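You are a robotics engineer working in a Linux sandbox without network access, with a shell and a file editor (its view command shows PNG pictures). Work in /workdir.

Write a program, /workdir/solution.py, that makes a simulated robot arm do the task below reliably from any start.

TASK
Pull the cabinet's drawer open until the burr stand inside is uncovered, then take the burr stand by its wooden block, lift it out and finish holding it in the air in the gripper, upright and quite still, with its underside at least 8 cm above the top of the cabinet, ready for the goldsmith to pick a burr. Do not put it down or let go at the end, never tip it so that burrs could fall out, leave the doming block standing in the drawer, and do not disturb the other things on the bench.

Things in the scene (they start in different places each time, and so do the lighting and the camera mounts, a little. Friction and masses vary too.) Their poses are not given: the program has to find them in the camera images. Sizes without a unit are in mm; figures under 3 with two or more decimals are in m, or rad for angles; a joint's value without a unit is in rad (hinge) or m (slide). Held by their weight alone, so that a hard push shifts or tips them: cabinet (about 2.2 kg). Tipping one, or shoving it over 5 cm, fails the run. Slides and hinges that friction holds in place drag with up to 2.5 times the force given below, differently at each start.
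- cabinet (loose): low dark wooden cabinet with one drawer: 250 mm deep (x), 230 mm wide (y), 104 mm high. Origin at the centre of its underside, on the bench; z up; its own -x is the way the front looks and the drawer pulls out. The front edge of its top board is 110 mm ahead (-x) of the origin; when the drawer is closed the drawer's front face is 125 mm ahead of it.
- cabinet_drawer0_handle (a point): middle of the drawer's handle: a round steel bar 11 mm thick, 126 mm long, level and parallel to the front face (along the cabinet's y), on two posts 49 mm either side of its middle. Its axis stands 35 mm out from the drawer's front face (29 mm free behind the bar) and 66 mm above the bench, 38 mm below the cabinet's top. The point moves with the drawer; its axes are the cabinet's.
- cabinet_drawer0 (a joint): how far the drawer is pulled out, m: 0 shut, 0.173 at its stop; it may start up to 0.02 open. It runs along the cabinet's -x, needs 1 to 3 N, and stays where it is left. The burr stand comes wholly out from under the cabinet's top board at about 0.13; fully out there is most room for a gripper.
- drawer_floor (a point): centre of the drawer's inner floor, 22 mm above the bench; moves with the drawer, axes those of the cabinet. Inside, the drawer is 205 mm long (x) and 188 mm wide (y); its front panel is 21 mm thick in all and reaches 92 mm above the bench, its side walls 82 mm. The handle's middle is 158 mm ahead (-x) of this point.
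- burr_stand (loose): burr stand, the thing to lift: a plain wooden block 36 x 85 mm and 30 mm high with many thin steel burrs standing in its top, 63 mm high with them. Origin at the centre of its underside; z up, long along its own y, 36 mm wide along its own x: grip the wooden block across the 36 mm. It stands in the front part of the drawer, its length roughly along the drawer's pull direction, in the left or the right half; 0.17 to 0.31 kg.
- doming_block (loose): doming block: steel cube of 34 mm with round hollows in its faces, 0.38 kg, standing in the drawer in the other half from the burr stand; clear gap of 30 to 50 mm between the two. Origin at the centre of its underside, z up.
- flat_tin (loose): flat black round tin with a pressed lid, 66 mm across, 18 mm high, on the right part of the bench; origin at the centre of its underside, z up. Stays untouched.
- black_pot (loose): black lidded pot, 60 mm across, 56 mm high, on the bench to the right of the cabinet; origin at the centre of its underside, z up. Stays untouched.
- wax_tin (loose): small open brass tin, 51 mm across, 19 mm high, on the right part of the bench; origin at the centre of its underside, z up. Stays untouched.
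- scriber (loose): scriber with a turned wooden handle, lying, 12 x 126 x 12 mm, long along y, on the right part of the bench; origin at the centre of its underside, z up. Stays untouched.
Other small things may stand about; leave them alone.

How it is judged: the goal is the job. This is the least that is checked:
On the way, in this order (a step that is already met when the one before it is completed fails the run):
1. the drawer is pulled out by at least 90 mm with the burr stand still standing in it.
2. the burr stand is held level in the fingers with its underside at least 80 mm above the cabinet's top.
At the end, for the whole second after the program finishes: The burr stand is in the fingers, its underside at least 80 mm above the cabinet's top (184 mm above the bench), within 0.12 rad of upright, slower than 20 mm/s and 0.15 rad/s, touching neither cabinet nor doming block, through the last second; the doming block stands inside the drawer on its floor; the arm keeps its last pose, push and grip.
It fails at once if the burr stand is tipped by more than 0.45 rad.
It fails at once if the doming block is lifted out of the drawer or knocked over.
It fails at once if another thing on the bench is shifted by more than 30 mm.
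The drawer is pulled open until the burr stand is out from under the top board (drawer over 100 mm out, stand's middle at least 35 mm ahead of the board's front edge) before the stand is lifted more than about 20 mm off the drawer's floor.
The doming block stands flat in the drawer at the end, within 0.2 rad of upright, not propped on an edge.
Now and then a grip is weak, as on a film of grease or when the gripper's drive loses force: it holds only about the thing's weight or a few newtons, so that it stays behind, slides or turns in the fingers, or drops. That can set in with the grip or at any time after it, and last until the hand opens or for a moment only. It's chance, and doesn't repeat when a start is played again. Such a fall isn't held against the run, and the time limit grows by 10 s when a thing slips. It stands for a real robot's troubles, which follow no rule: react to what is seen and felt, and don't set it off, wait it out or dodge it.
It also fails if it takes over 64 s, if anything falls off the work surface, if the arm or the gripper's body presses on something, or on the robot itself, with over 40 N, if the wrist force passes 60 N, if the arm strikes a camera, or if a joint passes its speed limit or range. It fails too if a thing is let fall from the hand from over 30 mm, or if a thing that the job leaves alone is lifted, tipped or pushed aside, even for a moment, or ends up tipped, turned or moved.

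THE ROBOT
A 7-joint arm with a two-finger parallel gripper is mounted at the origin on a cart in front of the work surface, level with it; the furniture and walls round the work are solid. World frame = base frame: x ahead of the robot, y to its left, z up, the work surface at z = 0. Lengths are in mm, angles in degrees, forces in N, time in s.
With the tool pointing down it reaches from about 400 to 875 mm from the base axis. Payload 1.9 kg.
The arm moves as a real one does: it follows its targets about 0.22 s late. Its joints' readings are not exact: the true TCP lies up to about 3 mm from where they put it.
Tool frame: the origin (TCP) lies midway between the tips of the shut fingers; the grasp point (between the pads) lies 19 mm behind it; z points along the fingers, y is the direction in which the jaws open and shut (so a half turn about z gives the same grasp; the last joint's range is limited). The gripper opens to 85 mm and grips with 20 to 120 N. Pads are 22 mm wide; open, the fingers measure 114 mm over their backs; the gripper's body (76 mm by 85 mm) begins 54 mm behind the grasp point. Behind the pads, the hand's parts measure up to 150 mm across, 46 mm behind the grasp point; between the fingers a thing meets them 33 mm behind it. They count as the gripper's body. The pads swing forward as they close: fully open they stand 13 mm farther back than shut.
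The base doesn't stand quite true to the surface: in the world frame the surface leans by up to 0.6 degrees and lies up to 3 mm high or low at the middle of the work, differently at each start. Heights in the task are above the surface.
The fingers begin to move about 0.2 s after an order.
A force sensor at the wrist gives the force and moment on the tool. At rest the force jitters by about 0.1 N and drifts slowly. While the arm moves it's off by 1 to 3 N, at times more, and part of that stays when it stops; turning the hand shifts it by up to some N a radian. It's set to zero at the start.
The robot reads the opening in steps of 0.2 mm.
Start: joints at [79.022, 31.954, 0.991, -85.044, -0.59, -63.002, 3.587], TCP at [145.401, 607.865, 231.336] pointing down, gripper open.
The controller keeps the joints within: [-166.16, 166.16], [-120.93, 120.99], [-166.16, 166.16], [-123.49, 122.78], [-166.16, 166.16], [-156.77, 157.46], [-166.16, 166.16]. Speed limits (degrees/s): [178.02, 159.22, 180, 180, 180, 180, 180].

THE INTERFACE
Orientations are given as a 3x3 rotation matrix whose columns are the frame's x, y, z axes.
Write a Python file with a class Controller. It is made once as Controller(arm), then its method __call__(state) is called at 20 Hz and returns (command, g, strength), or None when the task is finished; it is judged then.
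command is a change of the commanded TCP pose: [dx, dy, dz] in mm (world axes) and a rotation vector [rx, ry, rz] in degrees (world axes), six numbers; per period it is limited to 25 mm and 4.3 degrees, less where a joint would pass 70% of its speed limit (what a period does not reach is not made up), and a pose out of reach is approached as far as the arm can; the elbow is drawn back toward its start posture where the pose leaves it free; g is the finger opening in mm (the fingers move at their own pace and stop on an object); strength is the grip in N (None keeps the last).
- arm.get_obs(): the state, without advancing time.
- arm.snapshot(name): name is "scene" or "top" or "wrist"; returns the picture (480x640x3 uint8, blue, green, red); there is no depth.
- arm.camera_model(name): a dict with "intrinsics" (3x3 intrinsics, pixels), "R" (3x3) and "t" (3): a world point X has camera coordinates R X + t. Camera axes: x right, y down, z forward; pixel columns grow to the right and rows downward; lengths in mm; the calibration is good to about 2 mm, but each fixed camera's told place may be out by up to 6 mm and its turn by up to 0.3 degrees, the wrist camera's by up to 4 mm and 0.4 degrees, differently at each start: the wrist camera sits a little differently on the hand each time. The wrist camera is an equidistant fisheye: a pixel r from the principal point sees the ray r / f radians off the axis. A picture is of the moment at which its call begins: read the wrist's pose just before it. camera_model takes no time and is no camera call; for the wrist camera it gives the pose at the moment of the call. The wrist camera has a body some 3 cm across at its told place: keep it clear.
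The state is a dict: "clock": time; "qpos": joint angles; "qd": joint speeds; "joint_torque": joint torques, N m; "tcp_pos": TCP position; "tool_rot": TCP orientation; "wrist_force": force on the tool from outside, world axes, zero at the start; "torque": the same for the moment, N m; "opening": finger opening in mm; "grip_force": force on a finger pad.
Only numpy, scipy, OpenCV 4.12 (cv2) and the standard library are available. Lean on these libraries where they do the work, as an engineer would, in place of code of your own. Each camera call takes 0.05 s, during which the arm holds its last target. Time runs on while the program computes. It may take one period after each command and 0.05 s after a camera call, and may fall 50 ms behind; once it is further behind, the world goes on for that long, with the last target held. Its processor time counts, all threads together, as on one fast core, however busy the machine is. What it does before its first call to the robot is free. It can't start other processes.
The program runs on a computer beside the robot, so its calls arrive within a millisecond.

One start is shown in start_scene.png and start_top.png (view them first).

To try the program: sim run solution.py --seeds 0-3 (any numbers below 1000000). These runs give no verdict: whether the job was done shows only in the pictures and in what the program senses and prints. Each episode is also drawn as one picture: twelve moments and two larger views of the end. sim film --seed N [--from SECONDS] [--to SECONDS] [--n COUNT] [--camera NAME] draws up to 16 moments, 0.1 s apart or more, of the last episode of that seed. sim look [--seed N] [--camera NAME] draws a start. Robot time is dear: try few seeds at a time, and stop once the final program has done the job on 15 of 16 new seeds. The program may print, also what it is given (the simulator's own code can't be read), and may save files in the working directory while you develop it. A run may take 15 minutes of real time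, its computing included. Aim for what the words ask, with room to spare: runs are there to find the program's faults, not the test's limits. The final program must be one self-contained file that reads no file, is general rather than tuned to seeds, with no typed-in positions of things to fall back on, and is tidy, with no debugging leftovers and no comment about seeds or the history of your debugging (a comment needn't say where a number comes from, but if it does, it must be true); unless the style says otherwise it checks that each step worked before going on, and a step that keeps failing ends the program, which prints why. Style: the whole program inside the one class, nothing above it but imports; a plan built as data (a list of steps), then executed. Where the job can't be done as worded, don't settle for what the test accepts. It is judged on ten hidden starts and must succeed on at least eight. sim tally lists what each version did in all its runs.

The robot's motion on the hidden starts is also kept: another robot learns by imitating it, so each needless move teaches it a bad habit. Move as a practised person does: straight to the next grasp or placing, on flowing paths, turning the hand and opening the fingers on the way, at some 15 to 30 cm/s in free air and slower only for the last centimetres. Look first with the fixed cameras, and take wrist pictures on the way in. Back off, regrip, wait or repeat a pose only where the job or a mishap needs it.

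View /workdir/start_scene.png

View /workdir/start_top.png

```bash
cd /workdir; ls -la; sim --help; sim run --help; sim look --help; sim film --help; nproc; python3 -c "import cv2,scipy;print(cv2.__version__,scipy.__version__)"
```

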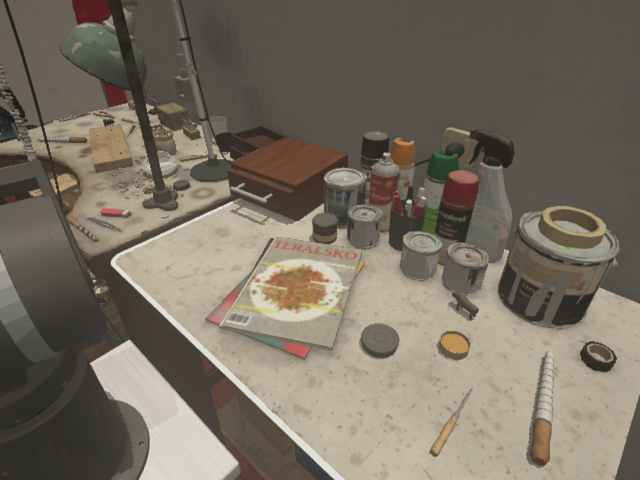

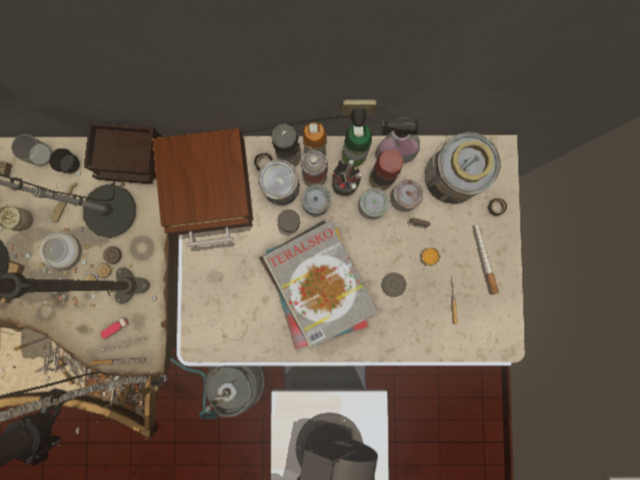

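```text
total 800
drwxr-xr-x  3 agent agent   4096 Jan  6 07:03 .
drwxr-xr-x 23 root  root    4096 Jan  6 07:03 ..
drwxr-xr-x  2 agent agent   4096 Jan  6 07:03 pics
-rw-r--r--  1 agent agent 400048 Jan  1  1970 start_scene.png
-rw-r--r--  1 agent agent 402936 Jan  1  1970 start_top.png
usage: sim [-h] {run,look,film,tally} ...

positional arguments:
  {run,look,film,tally}

options:
  -h, --help            show this help message and exit
usage: sim run [-h] [--seeds SEEDS] [--film] program

positional arguments:
  program

options:
  -h, --help     show this help message and exit
  --seeds SEEDS
  --film
usage: sim look [-h] [--seed SEED] [--camera CAMERA]

options:
  -h, --help       show this help message and exit
  --seed SEED
  --camera CAMERA
usage: sim film [-h] [--seed SEED] [--from START] [--to STOP] [--n N]
                [--camera CAMERA]

options:
  -h, --help       show this help message and exit
  --seed SEED
  --from START
  --to STOP
  --n N
  --camera CAMERA
4
4.12.0 1.16.1
```

```bash
cd /workdir; mkdir -p d; cat > probe.py <<'E'
import numpy as np, cv2, pickle, time, os
class Controller:
    def __init__(s, arm):
        s.arm=arm
    def __call__(s, st):
        o={'st':st}
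        for n in ('top','scene','wrist'):
            o[n+'_m']=s.arm.camera_model(n); o[n]=s.arm.snapshot(n)
        k=len([f for f in os.listdir('/workdir/d') if f.startswith('p')])
        pickle.dump(o,open('/workdir/d/p%d_%d.pkl'%(k,time.time()*1000%1e6),'wb'))
        np.set_printoptions(precision=3,suppress=True)
        print(st)
        for n in ('top','scene','wrist'):
            m=o[n+'_m']; print(n,m, -np.array(m['R']).T@m['t'])
        return None
E
sim run probe.py --seeds 0-1; ls d pics; sim look --seed 2; sim look --seed 3 --camera wrist
```

```text
seed 0: ran (1.45 s)
  peaks (forces smoothed over 0.04 s; joint_speed as a share of its limit): {'wrist_N': 0.13, 'joint_speed': 0.0}
  printed:
    {'clock': 0.0, 'qpos': array([ 79.022,  32.021,   0.997, -85.074,  -0.585, -63.003,   3.587]), 'qd': array([-0.143, -0.167, -0.087, -0.053,  0.054,  0.143,  0.032]), 'joint_torque': array([ -0.025, -77.041,  -2.519,  19.664,  -0.716,  -0.011,   0.004]), 'tcp_pos': array([145.256, 607.545, 230.409]), 'tool_rot': array([[ 0.233,  0.973, -0.   ],
           [ 0.973, -0.233, -0.002],
           [-0.002, -0.   , -1.   ]]), 'wrist_force': array([0., 0., 0.]), 'torque': array([-0.001, -0.001, -0.002]), 'grip_force': 0.0, 'opening': 85.40899999999999}
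    top {'intrinsics': array([[492.574,   0.   , 314.514],
           [  0.   , 492.574, 240.772],
           [  0.   ,   0.   ,   1.   ]]), 'R': array([[ 0.003, -1.   , -0.004],
           [-0.996, -0.002, -0.087],
           [ 0.087,  0.004, -0.996]]), 't': array([  37.171,  566.619, 1337.774])} [ 448.128   33.046 1382.088]
    scene {'intrinsics': array([[398.138,   0.   , 325.529],
           [  0.   , 398.138, 234.621],
           [  0.   ,   0.   ,   1.   ]]), 'R': array([[ 0.636, -0.771, -0.032],
           [-0.46 , -0.346, -0.818],
           [ 0.619,  0.535, -0.574]]), 't': array([-333.357,  306.818,  542.435])} [  17.265 -441.232  551.83 ]
    wrist {'intrinsics': array([[371.648,   0.   , 322.986],
           [  0.   , 371.648, 242.724],
           [  0.   ,   0.   ,   1.   ]]), 'R': array([[ 0.973, -0.231, -0.001],
           [-0.223, -0.938,  0.266],
           [-0.062, -0.258, -0.964]]), 't': array([ -1.756, 567.875, 544.216])} [162.146 672.861 373.661]
seed 1: ran (1.45 s)
  peaks (forces smoothed over 0.04 s; joint_speed as a share of its limit): {'wrist_N': 0.1, 'joint_speed': 0.0}
  printed:
    {'clock': 0.0, 'qpos': array([ 79.023,  32.021,   0.997, -85.075,  -0.585, -63.002,   3.587]), 'qd': array([-0.116, -0.04 ,  0.155,  0.139,  0.079,  0.079,  0.052]), 'joint_torque': array([ -0.445, -77.129,  -2.61 ,  19.768,  -0.729,   0.006,   0.004]), 'tcp_pos': array([145.247, 607.548, 230.406]), 'tool_rot': array([[ 0.233,  0.973, -0.   ],
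           [ 0.973, -0.233, -0.002],
           [-0.002, -0.   , -1.   ]]), 'wrist_force': array([0., 0., 0.]), 'torque': array([ 0.002, -0.005,  0.001]), 'grip_force': 0.0, 'opening': 85.40899999999999}
    top {'intrinsics': array([[492.574,   0.   , 314.514],
           [  0.   , 492.574, 240.772],
           [  0.   ,   0.   ,   1.   ]]), 'R': array([[-0.019, -1.   ,  0.006],
           [-0.998,  0.019, -0.054],
           [ 0.054, -0.007, -0.999]]), 't': array([  31.249,  532.503, 1348.77 ])} [ 459.051   30.801 1375.515]
    scene {'intrinsics': array([[398.138,   0.   , 325.529],
           [  0.   , 398.138, 234.621],
           [  0.   ,   0.   ,   1.   ]]), 'R': array([[ 0.642, -0.767, -0.008],
           [-0.447, -0.365, -0.817],
           [ 0.623,  0.528, -0.577]]), 't': array([-341.222,  320.056,  520.246])} [  37.949 -419.465  558.689]
    wrist {'intrinsics': array([[371.648,   0.   , 322.986],
           [  0.   , 371.648, 242.724],
           [  0.   ,   0.   ,   1.   ]]), 'R': array([[ 0.973, -0.231, -0.001],
           [-0.223, -0.938,  0.266],
           [-0.062, -0.259, -0.964]]), 't': array([ -1.756, 567.857, 544.213])} [162.137 672.865 373.626]
2 run
d:
p0_20743.pkl
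p1_20761.pkl

pics:
picture: /workdir/pics/look_1.png
picture: /workdir/pics/look_2.png
```

```bash
cd /workdir; ls pics; cat > probe2.sh <<'E'
E
sim run probe.py --seeds 2-9 | grep seed; python3 -c "
import pickle,glob,cv2,numpy as np
fs=sorted(glob.glob('d/p*.pkl'));print(fs)
O=[pickle.load(open(f,'rb')) for f in fs]
ims=[cv2.resize(o['top'][90:330,100:340],None,fx=2,fy=2,interpolation=cv2.INTER_CUBIC) for o in O]
cv2.imwrite('a.png',np.vstack([np.hstack(ims[:4]),np.hstack(ims[4:8])]))
ims=[cv2.resize(o['scene'][80:280,170:410],None,fx=2,fy=2,interpolation=cv2.INTER_CUBIC) for o in O]
cv2.imwrite('b.png',np.vstack([np.hstack(ims[:4]),np.hstack(ims[4:8])]))
cv2.imwrite('c.png',np.hstack([O[0]['wrist'],O[1]['wrist']]))
"
```

View /workdir/a.png

View /workdir/b.png

View /workdir/c.png

```text
look_1.png
look_2.png
seed 2: ran (1.45 s)
seed 3: ran (1.45 s)
seed 4: ran (1.45 s)
seed 5: ran (1.45 s)
seed 6: ran (1.45 s)
seed 7: ran (1.45 s)
seed 8: ran (1.45 s)
seed 9: ran (1.45 s)
['d/p0_20743.pkl', 'd/p1_20761.pkl', 'd/p2_40232.pkl', 'd/p3_40293.pkl', 'd/p4_42160.pkl', 'd/p5_42719.pkl', 'd/p6_46785.pkl', 'd/p7_47044.pkl', 'd/p8_48165.pkl', 'd/p9_48789.pkl']
```

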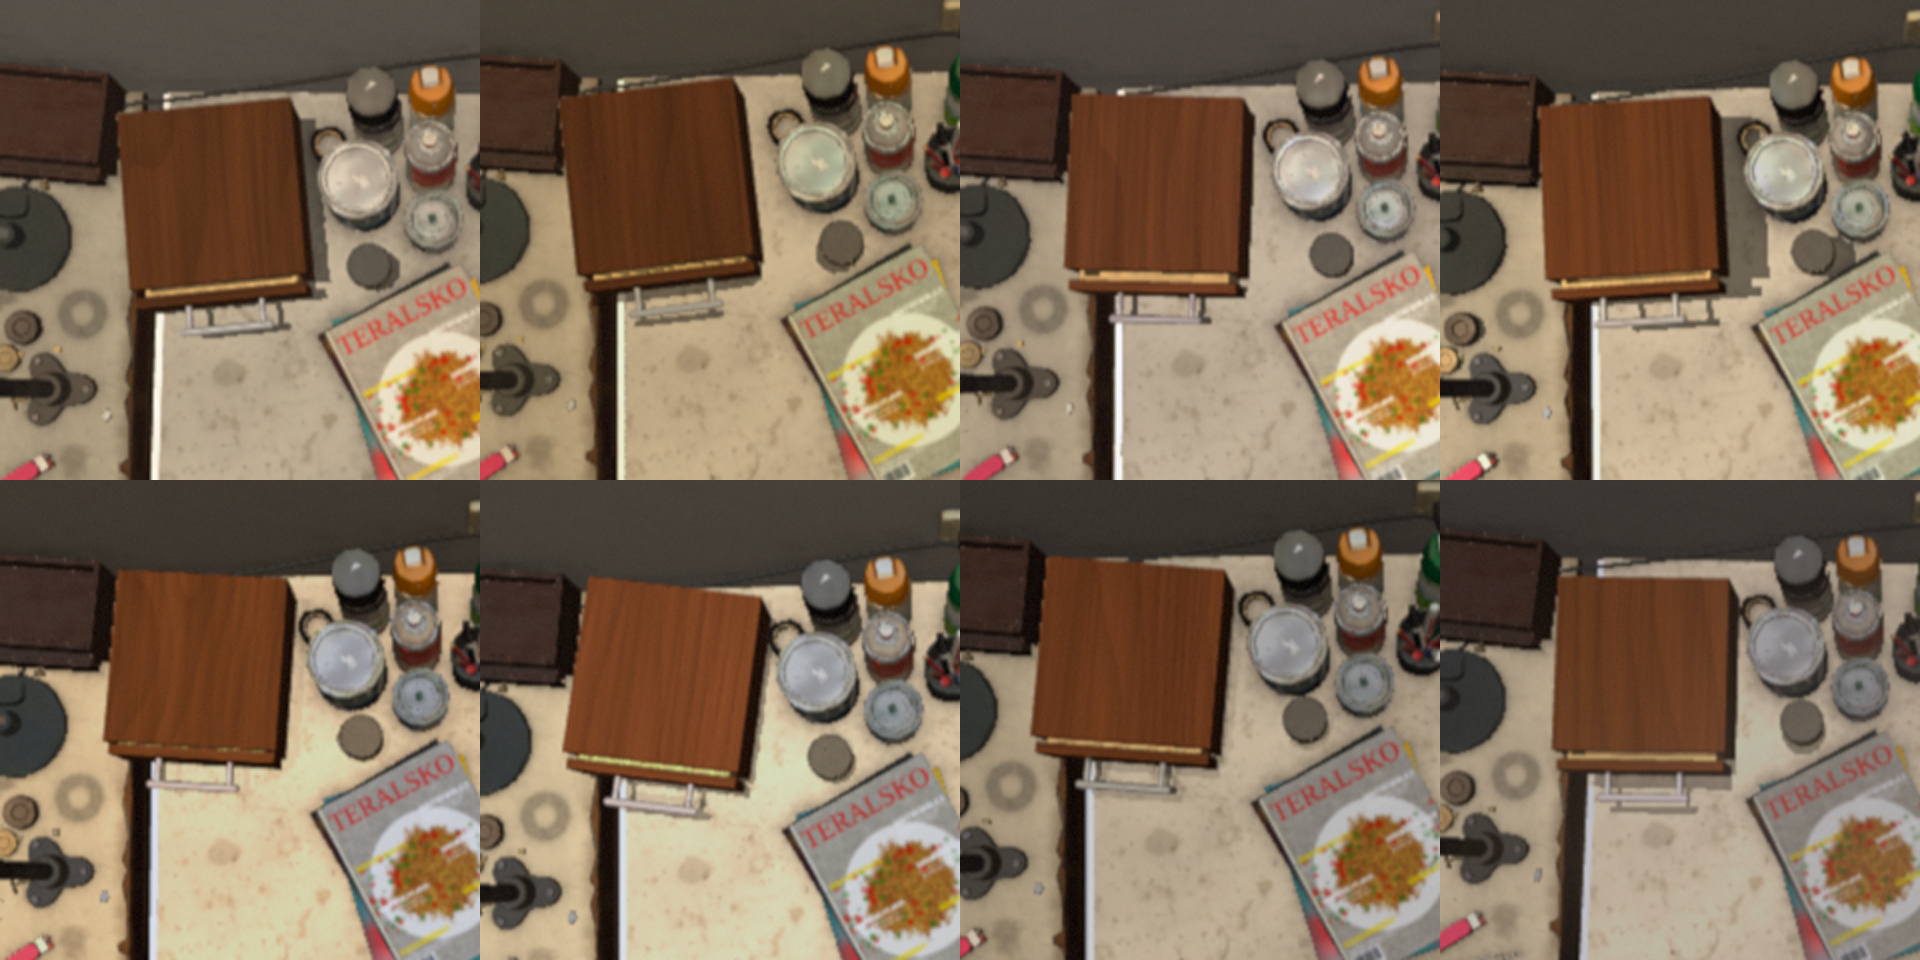

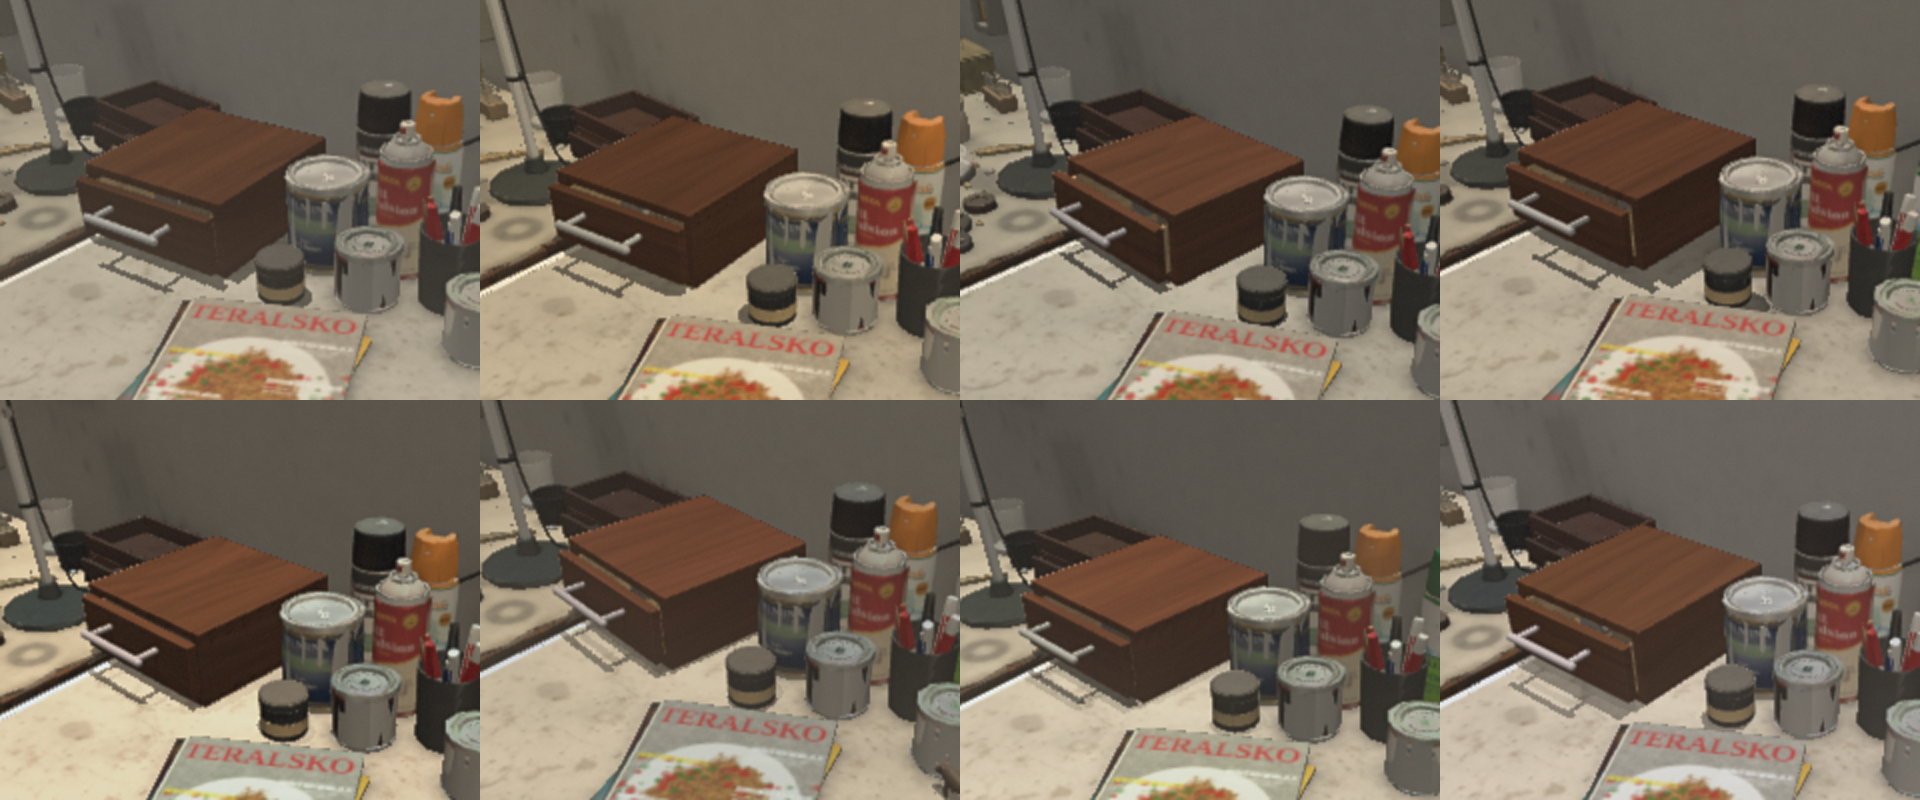

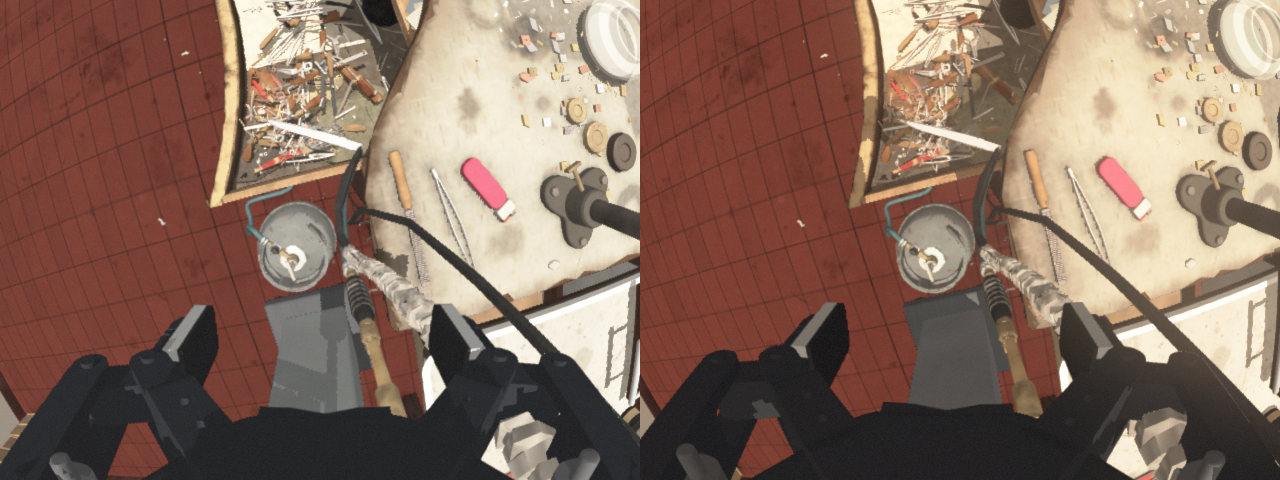

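```bash
cd /workdir; python3 -c "
import pickle,glob,cv2,numpy as np
fs=sorted(glob.glob('d/p*.pkl'))
O=[pickle.load(open(f,'rb')) for f in fs]
o=O[0]
def pr(m,X):
    c=np.array(m['R'])@X+m['t'];p=np.array(m['intrinsics'])@c;return p[:2]/p[2]
for n in ('top','scene'): print(pr(o[n+'_m'],o['st']['tcp_pos']))
cv2.imwrite('a.png',np.hstack([cv2.resize(o['top'][120:480,0:320],None,fx=3,fy=3,interpolation=cv2.INTER_CUBIC),cv2.resize(o['scene'][0:360,0:320],None,fx=3,fy=3,interpolation=cv2.INTER_CUBIC)]))
for o in O: 
  m=o['wrist_m'];s=o['st'];R=s['tool_rot'];print(R.T@(-m['R'].T@m['t']-s['tcp_pos']))
print(R.T@m['R'].T)
"; sim look --seed 0 --camera side; sim film --seed 0 --n 2
```

View /workdir/a.png

```text
[ 64.1931163  416.37750891]
[-20.09735972 158.17999984]
[  67.21980379    1.22636109 -143.36148668]
[  67.22194999    1.22750775 -143.32911132]
[  67.21866694    1.22789129 -143.36628898]
[  67.27027572    1.22997125 -142.83654243]
[  67.27580775    1.22660252 -142.8368041 ]
[  67.27110674    1.22695951 -142.83528004]
[  67.22168671    1.22529965 -143.38384146]
[  67.27209852    1.22009307 -142.83285829]
[  67.27031174    1.2214344  -142.83354444]
[  67.269478      1.23217858 -142.82840311]
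[[ 1.18733894e-03 -9.64236515e-01 -2.65040626e-01]
 [ 9.99999123e-01  1.30016469e-03 -2.50257370e-04]
 [ 5.85903758e-04 -2.65040097e-01  9.64237213e-01]]
picture: /workdir/pics/part_0_0.png
refused: cameras: scene, top, wrist
```

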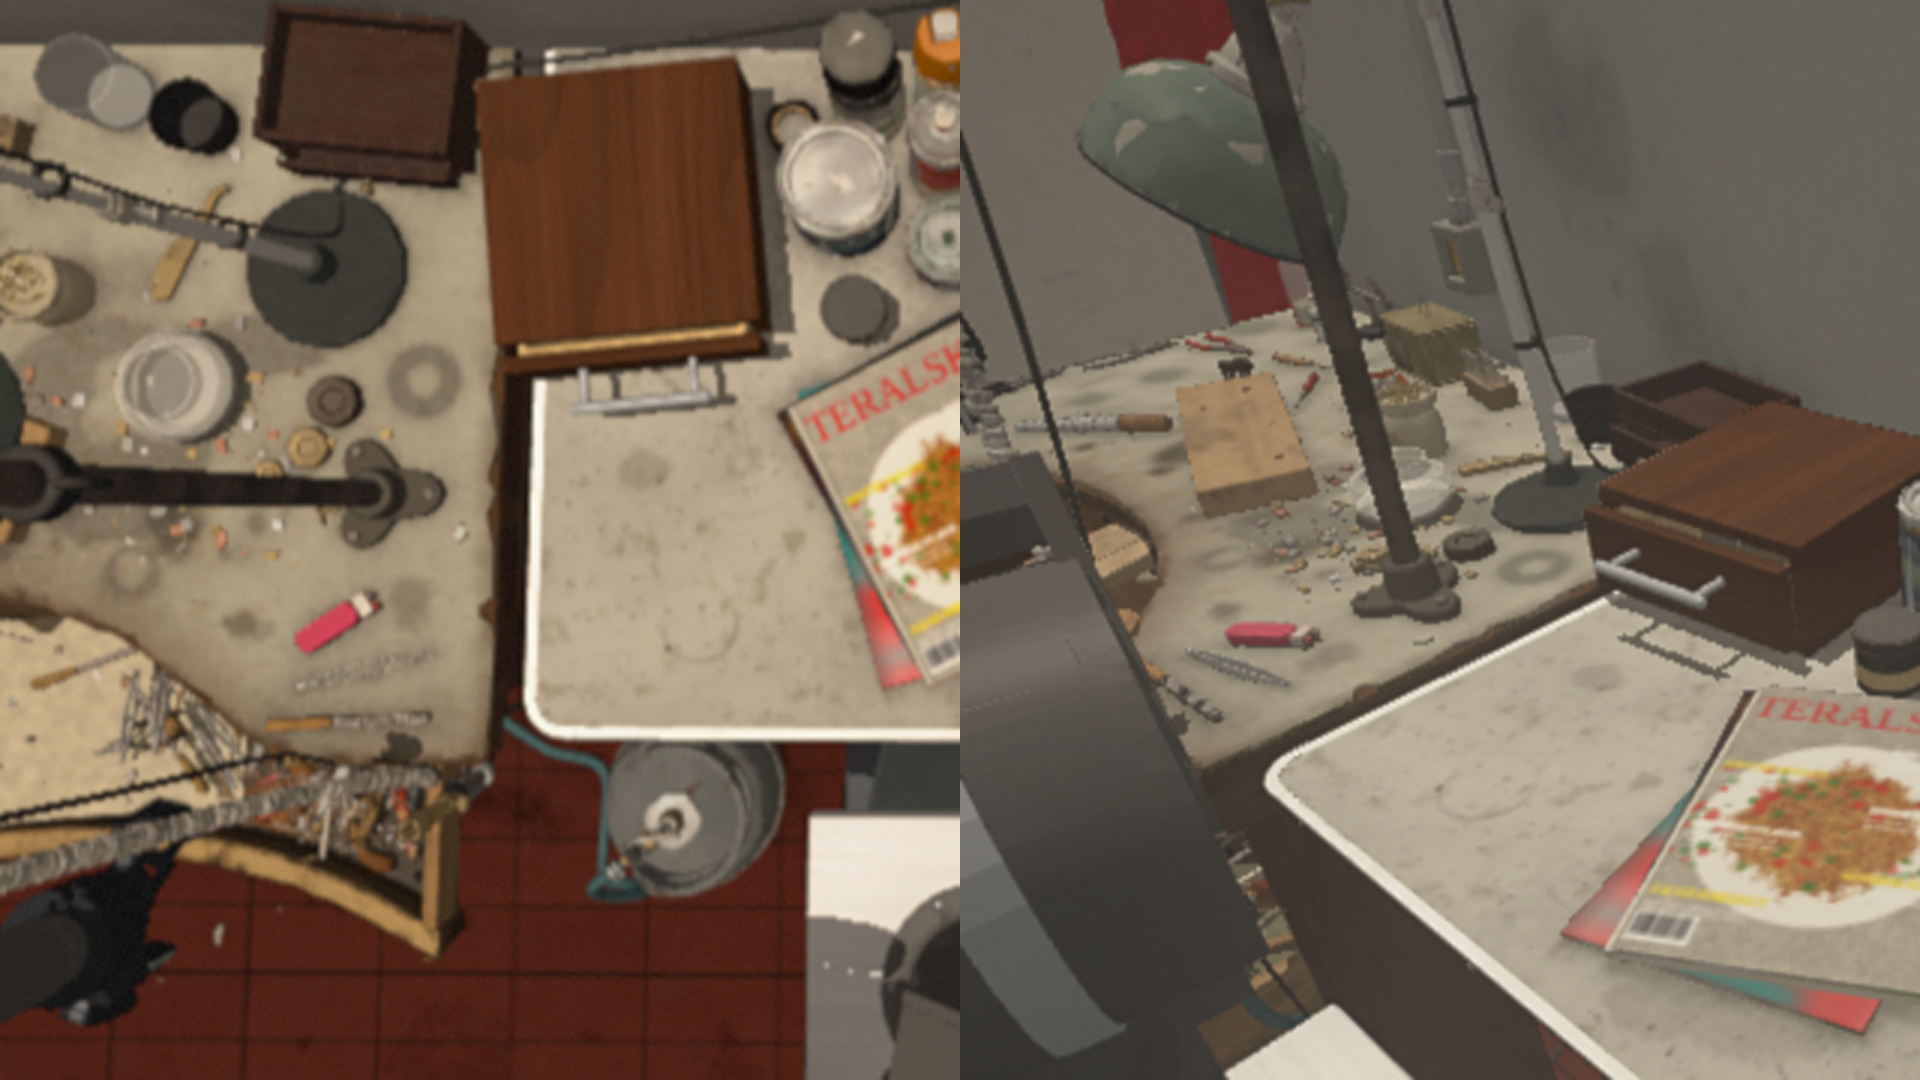

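```bash
cd /workdir; cat > geo.py <<'E'
import pickle,glob,cv2,numpy as np
np.set_printoptions(precision=1,suppress=True)
def ray(m,uv,fish=False):
    K=m['intrinsics'];R=m['R'];c=-R.T@m['t']
    p=(np.array(uv,float)-K[:2,2])/K[0,0]
    if fish:
        r=np.linalg.norm(p);d=np.r_[p/r*np.sin(r),np.cos(r)]
    else: d=np.r_[p,1]
    return c,R.T@d
def atz(m,uv,z,fish=False):
    c,d=ray(m,uv,fish);return c+d*(z-c[2])/d[2]
def line(m1,a,b,f1,m2,c,d,f2):
    o1,u=ray(m1,a,f1);_,v=ray(m1,b,f1);n1=np.cross(u,v)
    for p in (c,d):
        o2,w=ray(m2,p,f2);print(o2+w*(n1@(o1-o2))/(n1@w))
E
python3 -c "
from geo import *
o=pickle.load(open(sorted(glob.glob('d/p*.pkl'))[0],'rb'))
T,S,W=o['top_m'],o['scene_m'],o['wrist_m']
print('shaft');line(T,(0,413),(110,383),0,W,(385,285),(530,440),1)
line(T,(0,413),(110,383),0,S,(0,100),(12,140),0)
print('cable');line(T,(0,392),(85,372),0,S,(2,45),(37,165),0)
line(T,(0,392),(85,372),0,W,(415,228),(545,345),1)
print('pole');line(T,(30,281),(125,284),0,S,(97,5),(148,185),0)
print('cab',atz(T,(167,234),104),atz(T,(250,226),104),atz(T,(216,254),66))
"
```

```text
shaft
[ 203.2  455.9 -125.5]
[208.2 570.4 296.7]
[215.4 557.7 340.3]
[205.1 570.  258.9]
cable
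[259.5 559.4 432.1]
[232.7 601.5 183.2]
[228.7 576.6  37.3]
[245.7 562.5 239.7]
pole
[451.3 543.  481.5]
[446.6 566.4  51.3]
cab [576.5 423.4 104. ] [598.  206.9 104. ] [526.8 302.1  66. ]
```

```bash
cd /workdir; cat > t1.py <<'E'
from geo import *
import time
O=[pickle.load(open(f,'rb')) for f in sorted(glob.glob('d/p*.pkl'))]
out=[]
for o in O:
    im=o['top'];h=cv2.cvtColor(cv2.GaussianBlur(im,(3,3),0),cv2.COLOR_BGR2HSV)
    print(h[180,200],h[150,120],h[420,150],h[300,230],h[200,249])
    m=cv2.inRange(h,(4,130,45),(16,255,200))
    out.append(m)
cv2.imwrite('a.png',np.vstack([np.hstack(out[:3]),np.hstack(out[3:6]),np.hstack(out[6:9])]))
E
python3 t1.py
```

View /workdir/a.png

```text
[ 11 181  89] [ 10 126  73] [ 16 138  63] [ 19  58 184] [ 11 181  86]
[ 11 184  83] [ 12 135  72] [ 12 153  30] [ 18  77 195] [ 18  80 188]
[ 11 175 102] [  9 126  73] [ 16 142 124] [ 16  53 189] [ 16  53 189]
[ 11 185 109] [ 11 122  75] [ 15 145 134] [ 18  63 205] [ 17  63 105]
[ 11 193 111] [  7 100  64] [ 15 152  57] [ 24  57 216] [ 18  74 209]
[ 11 181 121] [  7 100  66] [ 10 158  50] [ 21  57 216] [ 17  62 206]
[ 11 187  98] [  8 112  57] [  5 182  66] [ 18  56 190] [ 18  57 180]
[ 12 171 100] [  9 101  58] [  5 179  60] [ 19  47 191] [ 18  47 162]
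[ 11 196 126] [  9 106  65] [ 12 164  59] [ 21  74 218] [ 20  79 217]
[ 10 187 113] [  9 103  67] [ 15 149  53] [ 18  60 217] [ 11 193  33]
```

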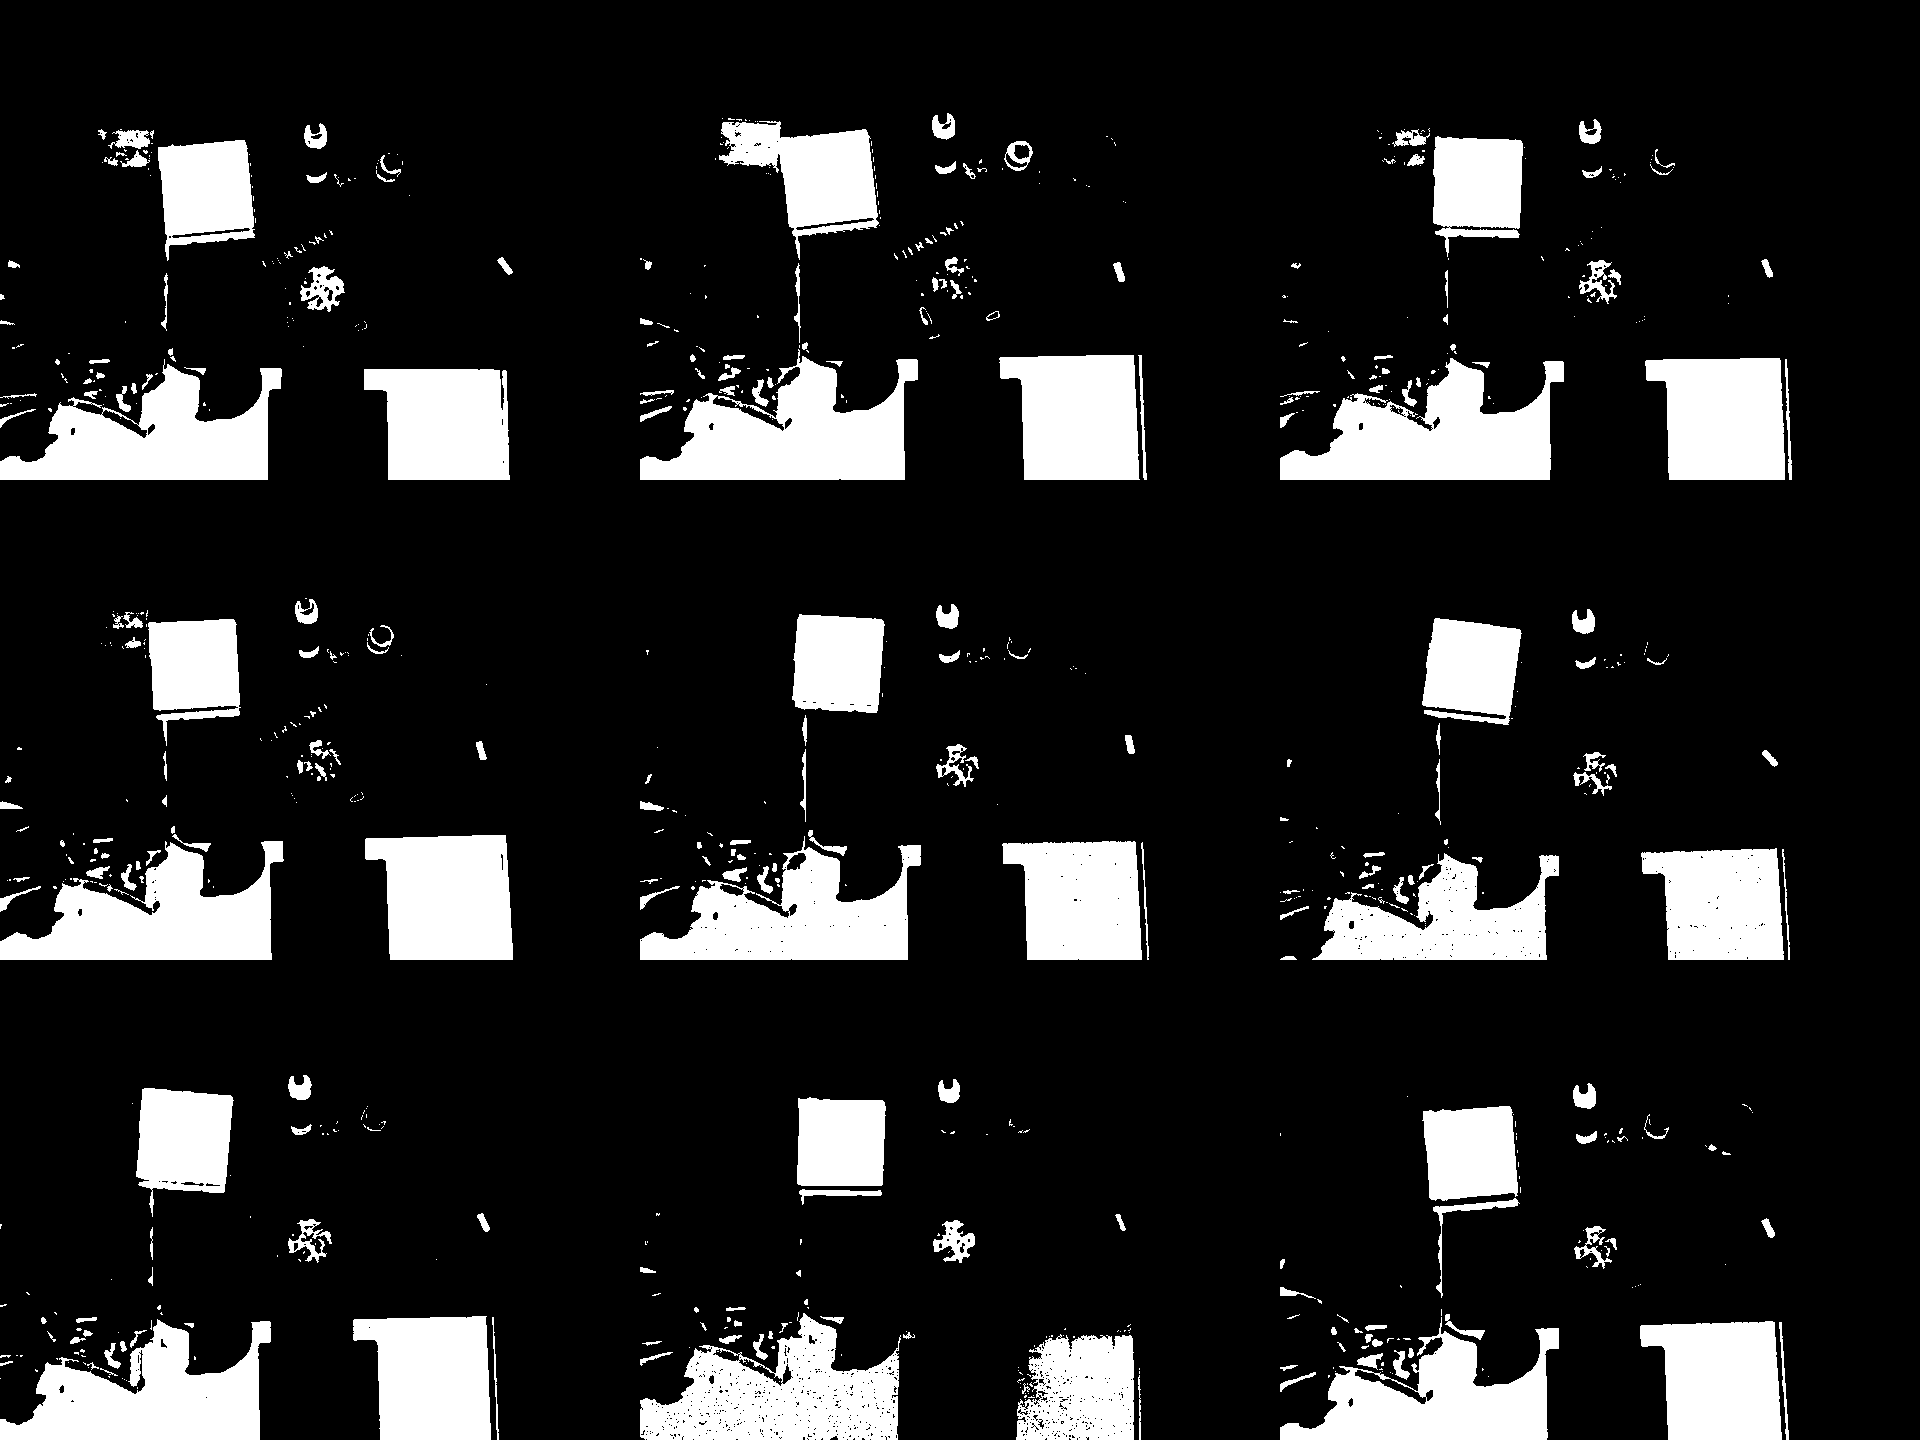

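```bash
cd /workdir; cat > base.py <<'E'
import cv2
import numpy as np
from scipy.spatial.transform import Rotation


class Controller:
    PERIOD = 0.05
    ACCEL = 700.0
    TURN_RATE = 80.0
    TURN_ACCEL = 260.0
    TOP_Z = 104.0
    BAR_Z = 66.0

    def __init__(self, arm):
        cv2.setNumThreads(1)
        self.arm = arm
        self.state = arm.get_obs()
        self.pos = np.array(self.state["tcp_pos"], float)
        self.rot = np.array(self.state["tool_rot"], float)
        self.yaw = np.degrees(np.arctan2(self.rot[1, 0], self.rot[0, 0]))
        self.vel, self.spin = np.zeros(3), 0.0
        self.opening, self.strength = 85.0, 40.0
        self.steps = self.execute()

    def __call__(self, state):
        self.state = state
        command = next(self.steps, None)
        return None if command is None else (command, self.opening, self.strength)

    @staticmethod
    def at(frame, x, y, z):
        c, s = np.cos(np.radians(frame[2])), np.sin(np.radians(frame[2]))
        return np.stack(np.broadcast_arrays(frame[0] + c * x - s * y, frame[1] + s * x + c * y, z), -1)

    def picture(self, name):
        model = self.arm.camera_model(name)
        return dict(model, image=self.arm.snapshot(name), fisheye=name == "wrist")

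    @staticmethod
    def project(view, points):
        cam = points @ np.asarray(view["R"]).T + view["t"]
        if view["fisheye"]:
            r = np.hypot(cam[..., 0], cam[..., 1]) + 1e-9
            scale = np.arctan2(r, cam[..., 2]) / r
        else:
            scale = 1 / cam[..., 2]
        k = np.asarray(view["intrinsics"])
        return (cam[..., :2] * scale[..., None] * k[0, 0] + k[:2, 2]).astype(np.float32)

    def plan_view(self, view, frame, xs, ys, z):
        pixels = self.project(view, self.at(frame, xs[:, None], ys[None, :], z))
        return cv2.remap(view["image"], pixels, None, cv2.INTER_LINEAR)

    def find_cabinet(self, view):
        step = 3.0
        xs, ys = np.arange(300, 1000, step), np.arange(-650, 650, step)
        flat = cv2.GaussianBlur(self.plan_view(view, (0, 0, 0), xs, ys, self.TOP_Z), (3, 3), 0)
        hsv = cv2.cvtColor(flat, cv2.COLOR_BGR2HSV)
        best = None
        for saturation in (135, 150, 165):
            wood = cv2.inRange(hsv, (3, saturation, 45), (17, 255, 220))
            wood = cv2.morphologyEx(wood, cv2.MORPH_OPEN, np.ones((15, 15), np.uint8))
            for blob in cv2.findContours(wood, cv2.RETR_EXTERNAL, cv2.CHAIN_APPROX_SIMPLE)[0]:
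                (col, row), (w, d), angle = cv2.minAreaRect(blob)
                if angle > 45:
                    w, d, angle = d, w, angle - 90
                misfit = abs(w * step - 230) + abs(d * step - 240) + 200*(1-cv2.contourArea(blob)/(w*d))
                if best is None or misfit < best[0]:
                    best = misfit, (xs[0] + row * step, ys[0] + col * step, angle), d * step
        misfit, frame, depth = best
        return np.r_[self.at(frame, depth / 2 - 125, 0, 0)[:2], frame[2]], misfit

    def order(self, shift, turn):
        self.pos = self.pos + shift
        self.yaw += turn
        want = Rotation.from_euler("ZX", [self.yaw, 180], degrees=True).as_matrix()
        spin = Rotation.from_matrix(want @ self.rot.T).as_rotvec(degrees=True)
        self.rot = want
        return np.r_[shift, spin]

    def travel(self, route, each=None):
        leg = 0
        while True:
            points = route()
            goal, yaw, speed, blend = points[leg]
            gap = goal - self.pos
            dist = np.linalg.norm(gap)
            last = leg == len(points) - 1
            turn = yaw - self.yaw
            if dist < max(blend, 0.3) and (abs(turn) < 0.3 or not last):
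                if last:
                    return
                leg += 1
                continue
            exit_speed = 0 if last else points[leg + 1][2]
            speed = min(speed, np.sqrt(exit_speed ** 2 + self.ACCEL * max(dist - blend, 0)), dist / self.PERIOD)
            change = gap / max(dist, 1e-6) * speed - self.vel
            self.vel = self.vel + change * min(1, self.ACCEL * self.PERIOD / max(np.linalg.norm(change), 1e-6))
            rate = np.sign(turn) * min(self.TURN_RATE, np.sqrt(self.TURN_ACCEL * abs(turn)), abs(turn) / self.PERIOD)
            self.spin += np.clip(rate - self.spin, -self.TURN_ACCEL * self.PERIOD, self.TURN_ACCEL * self.PERIOD)
            yield self.order(self.vel * self.PERIOD, self.spin * self.PERIOD)
            if each and each():
                return

    def hold(self, t):
        self.vel, self.spin = np.zeros(3), 0.0
        for _ in range(int(t / self.PERIOD)):
            yield np.zeros(6)

    def execute(self):
        cab, mis = self.find_cabinet(self.picture("top"))
        print(cab, mis)
        self.opening = 28
        start = self.pos.copy()
        inner = start * [0.72, 0.72, 1]
        n = [0]
        def each():
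            n[0] += 1
            if n[0] % 6 == 0: self.picture("wrist")
        yield from self.travel(lambda: [(inner, self.yaw, 250, 70), (self.at(cab, -190, 0, 200), cab[2] + 90, 280, 50), (self.at(cab, -170, 0, 120), cab[2] + 90, 150, 0)], each)
        yield from self.hold(0.5)
        self.picture("wrist"); self.picture("top"); self.picture("scene")
E
cat > wrap.txt <<'E'


import pickle, time
_Base = Controller
class Controller(_Base):
    def __init__(s, arm):
        s._pics=[]; s._log=[]; s._arm=arm
        _Base.__init__(s, arm)
    def picture(s, name):
        st = s._arm.get_obs()
        v = _Base.picture(s, name)
        s._pics.append(dict(v, name=name, st=st, est={k: np.copy(getattr(s,k)) for k in ('cabinet','bar','stand','pulled') if getattr(s,k,None) is not None}))
        return v
    def __call__(s, st):
        r = _Base.__call__(s, st)
        s._log.append(dict(st, cmd=s.pos.copy(), g=s.opening))
        if r is None:
            for n in ('wrist','top','scene'): s.picture(n)
            import hashlib
            tag='%.1f'%(-np.array(s._pics[0]['R']).T@s._pics[0]['t'])[0]
            pickle.dump((s._pics,s._log),open('/workdir/d/r_%s.pkl'%tag,'wb')); print('saved',tag)
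        return r
E
python3 -c "
from geo import *
import base
c=base.Controller.__new__(base.Controller)
import time
for f in sorted(glob.glob('d/p*.pkl')):
    o=pickle.load(open(f,'rb'));t=time.time();print(c.find_cabinet(dict(o['top_m'],image=o['top'],fisheye=False)),time.time()-t)
"
```

```text
(array([692.3, 324.7,  -5.8]), 19.90708249044591) 0.013465642929077148
(array([690.5, 349.2,  -5.7]), 20.748661295589585) 0.007939338684082031
(array([692.2, 333.7,   1.7]), 18.12186916864396) 0.006443977355957031
(array([700. , 346. ,  -1.5]), 17.978142088249932) 0.0068187713623046875
(array([711.6, 330.4,   3.8]), 17.573936810800348) 0.006668567657470703
(array([709.2, 333.4,   8.4]), 21.315341409223755) 0.0069124698638916016
(array([704.9, 340.2,   4.8]), 18.997041159992158) 0.006551504135131836
(array([679., 325.,   0.]), 14.485987696514004) 0.0072367191314697266
(array([681.3, 340.7,  -3.5]), 17.988790028563844) 0.006716489791870117
(array([706. , 335.5,   0. ]), 9.786618444846292) 0.007016181945800781
```

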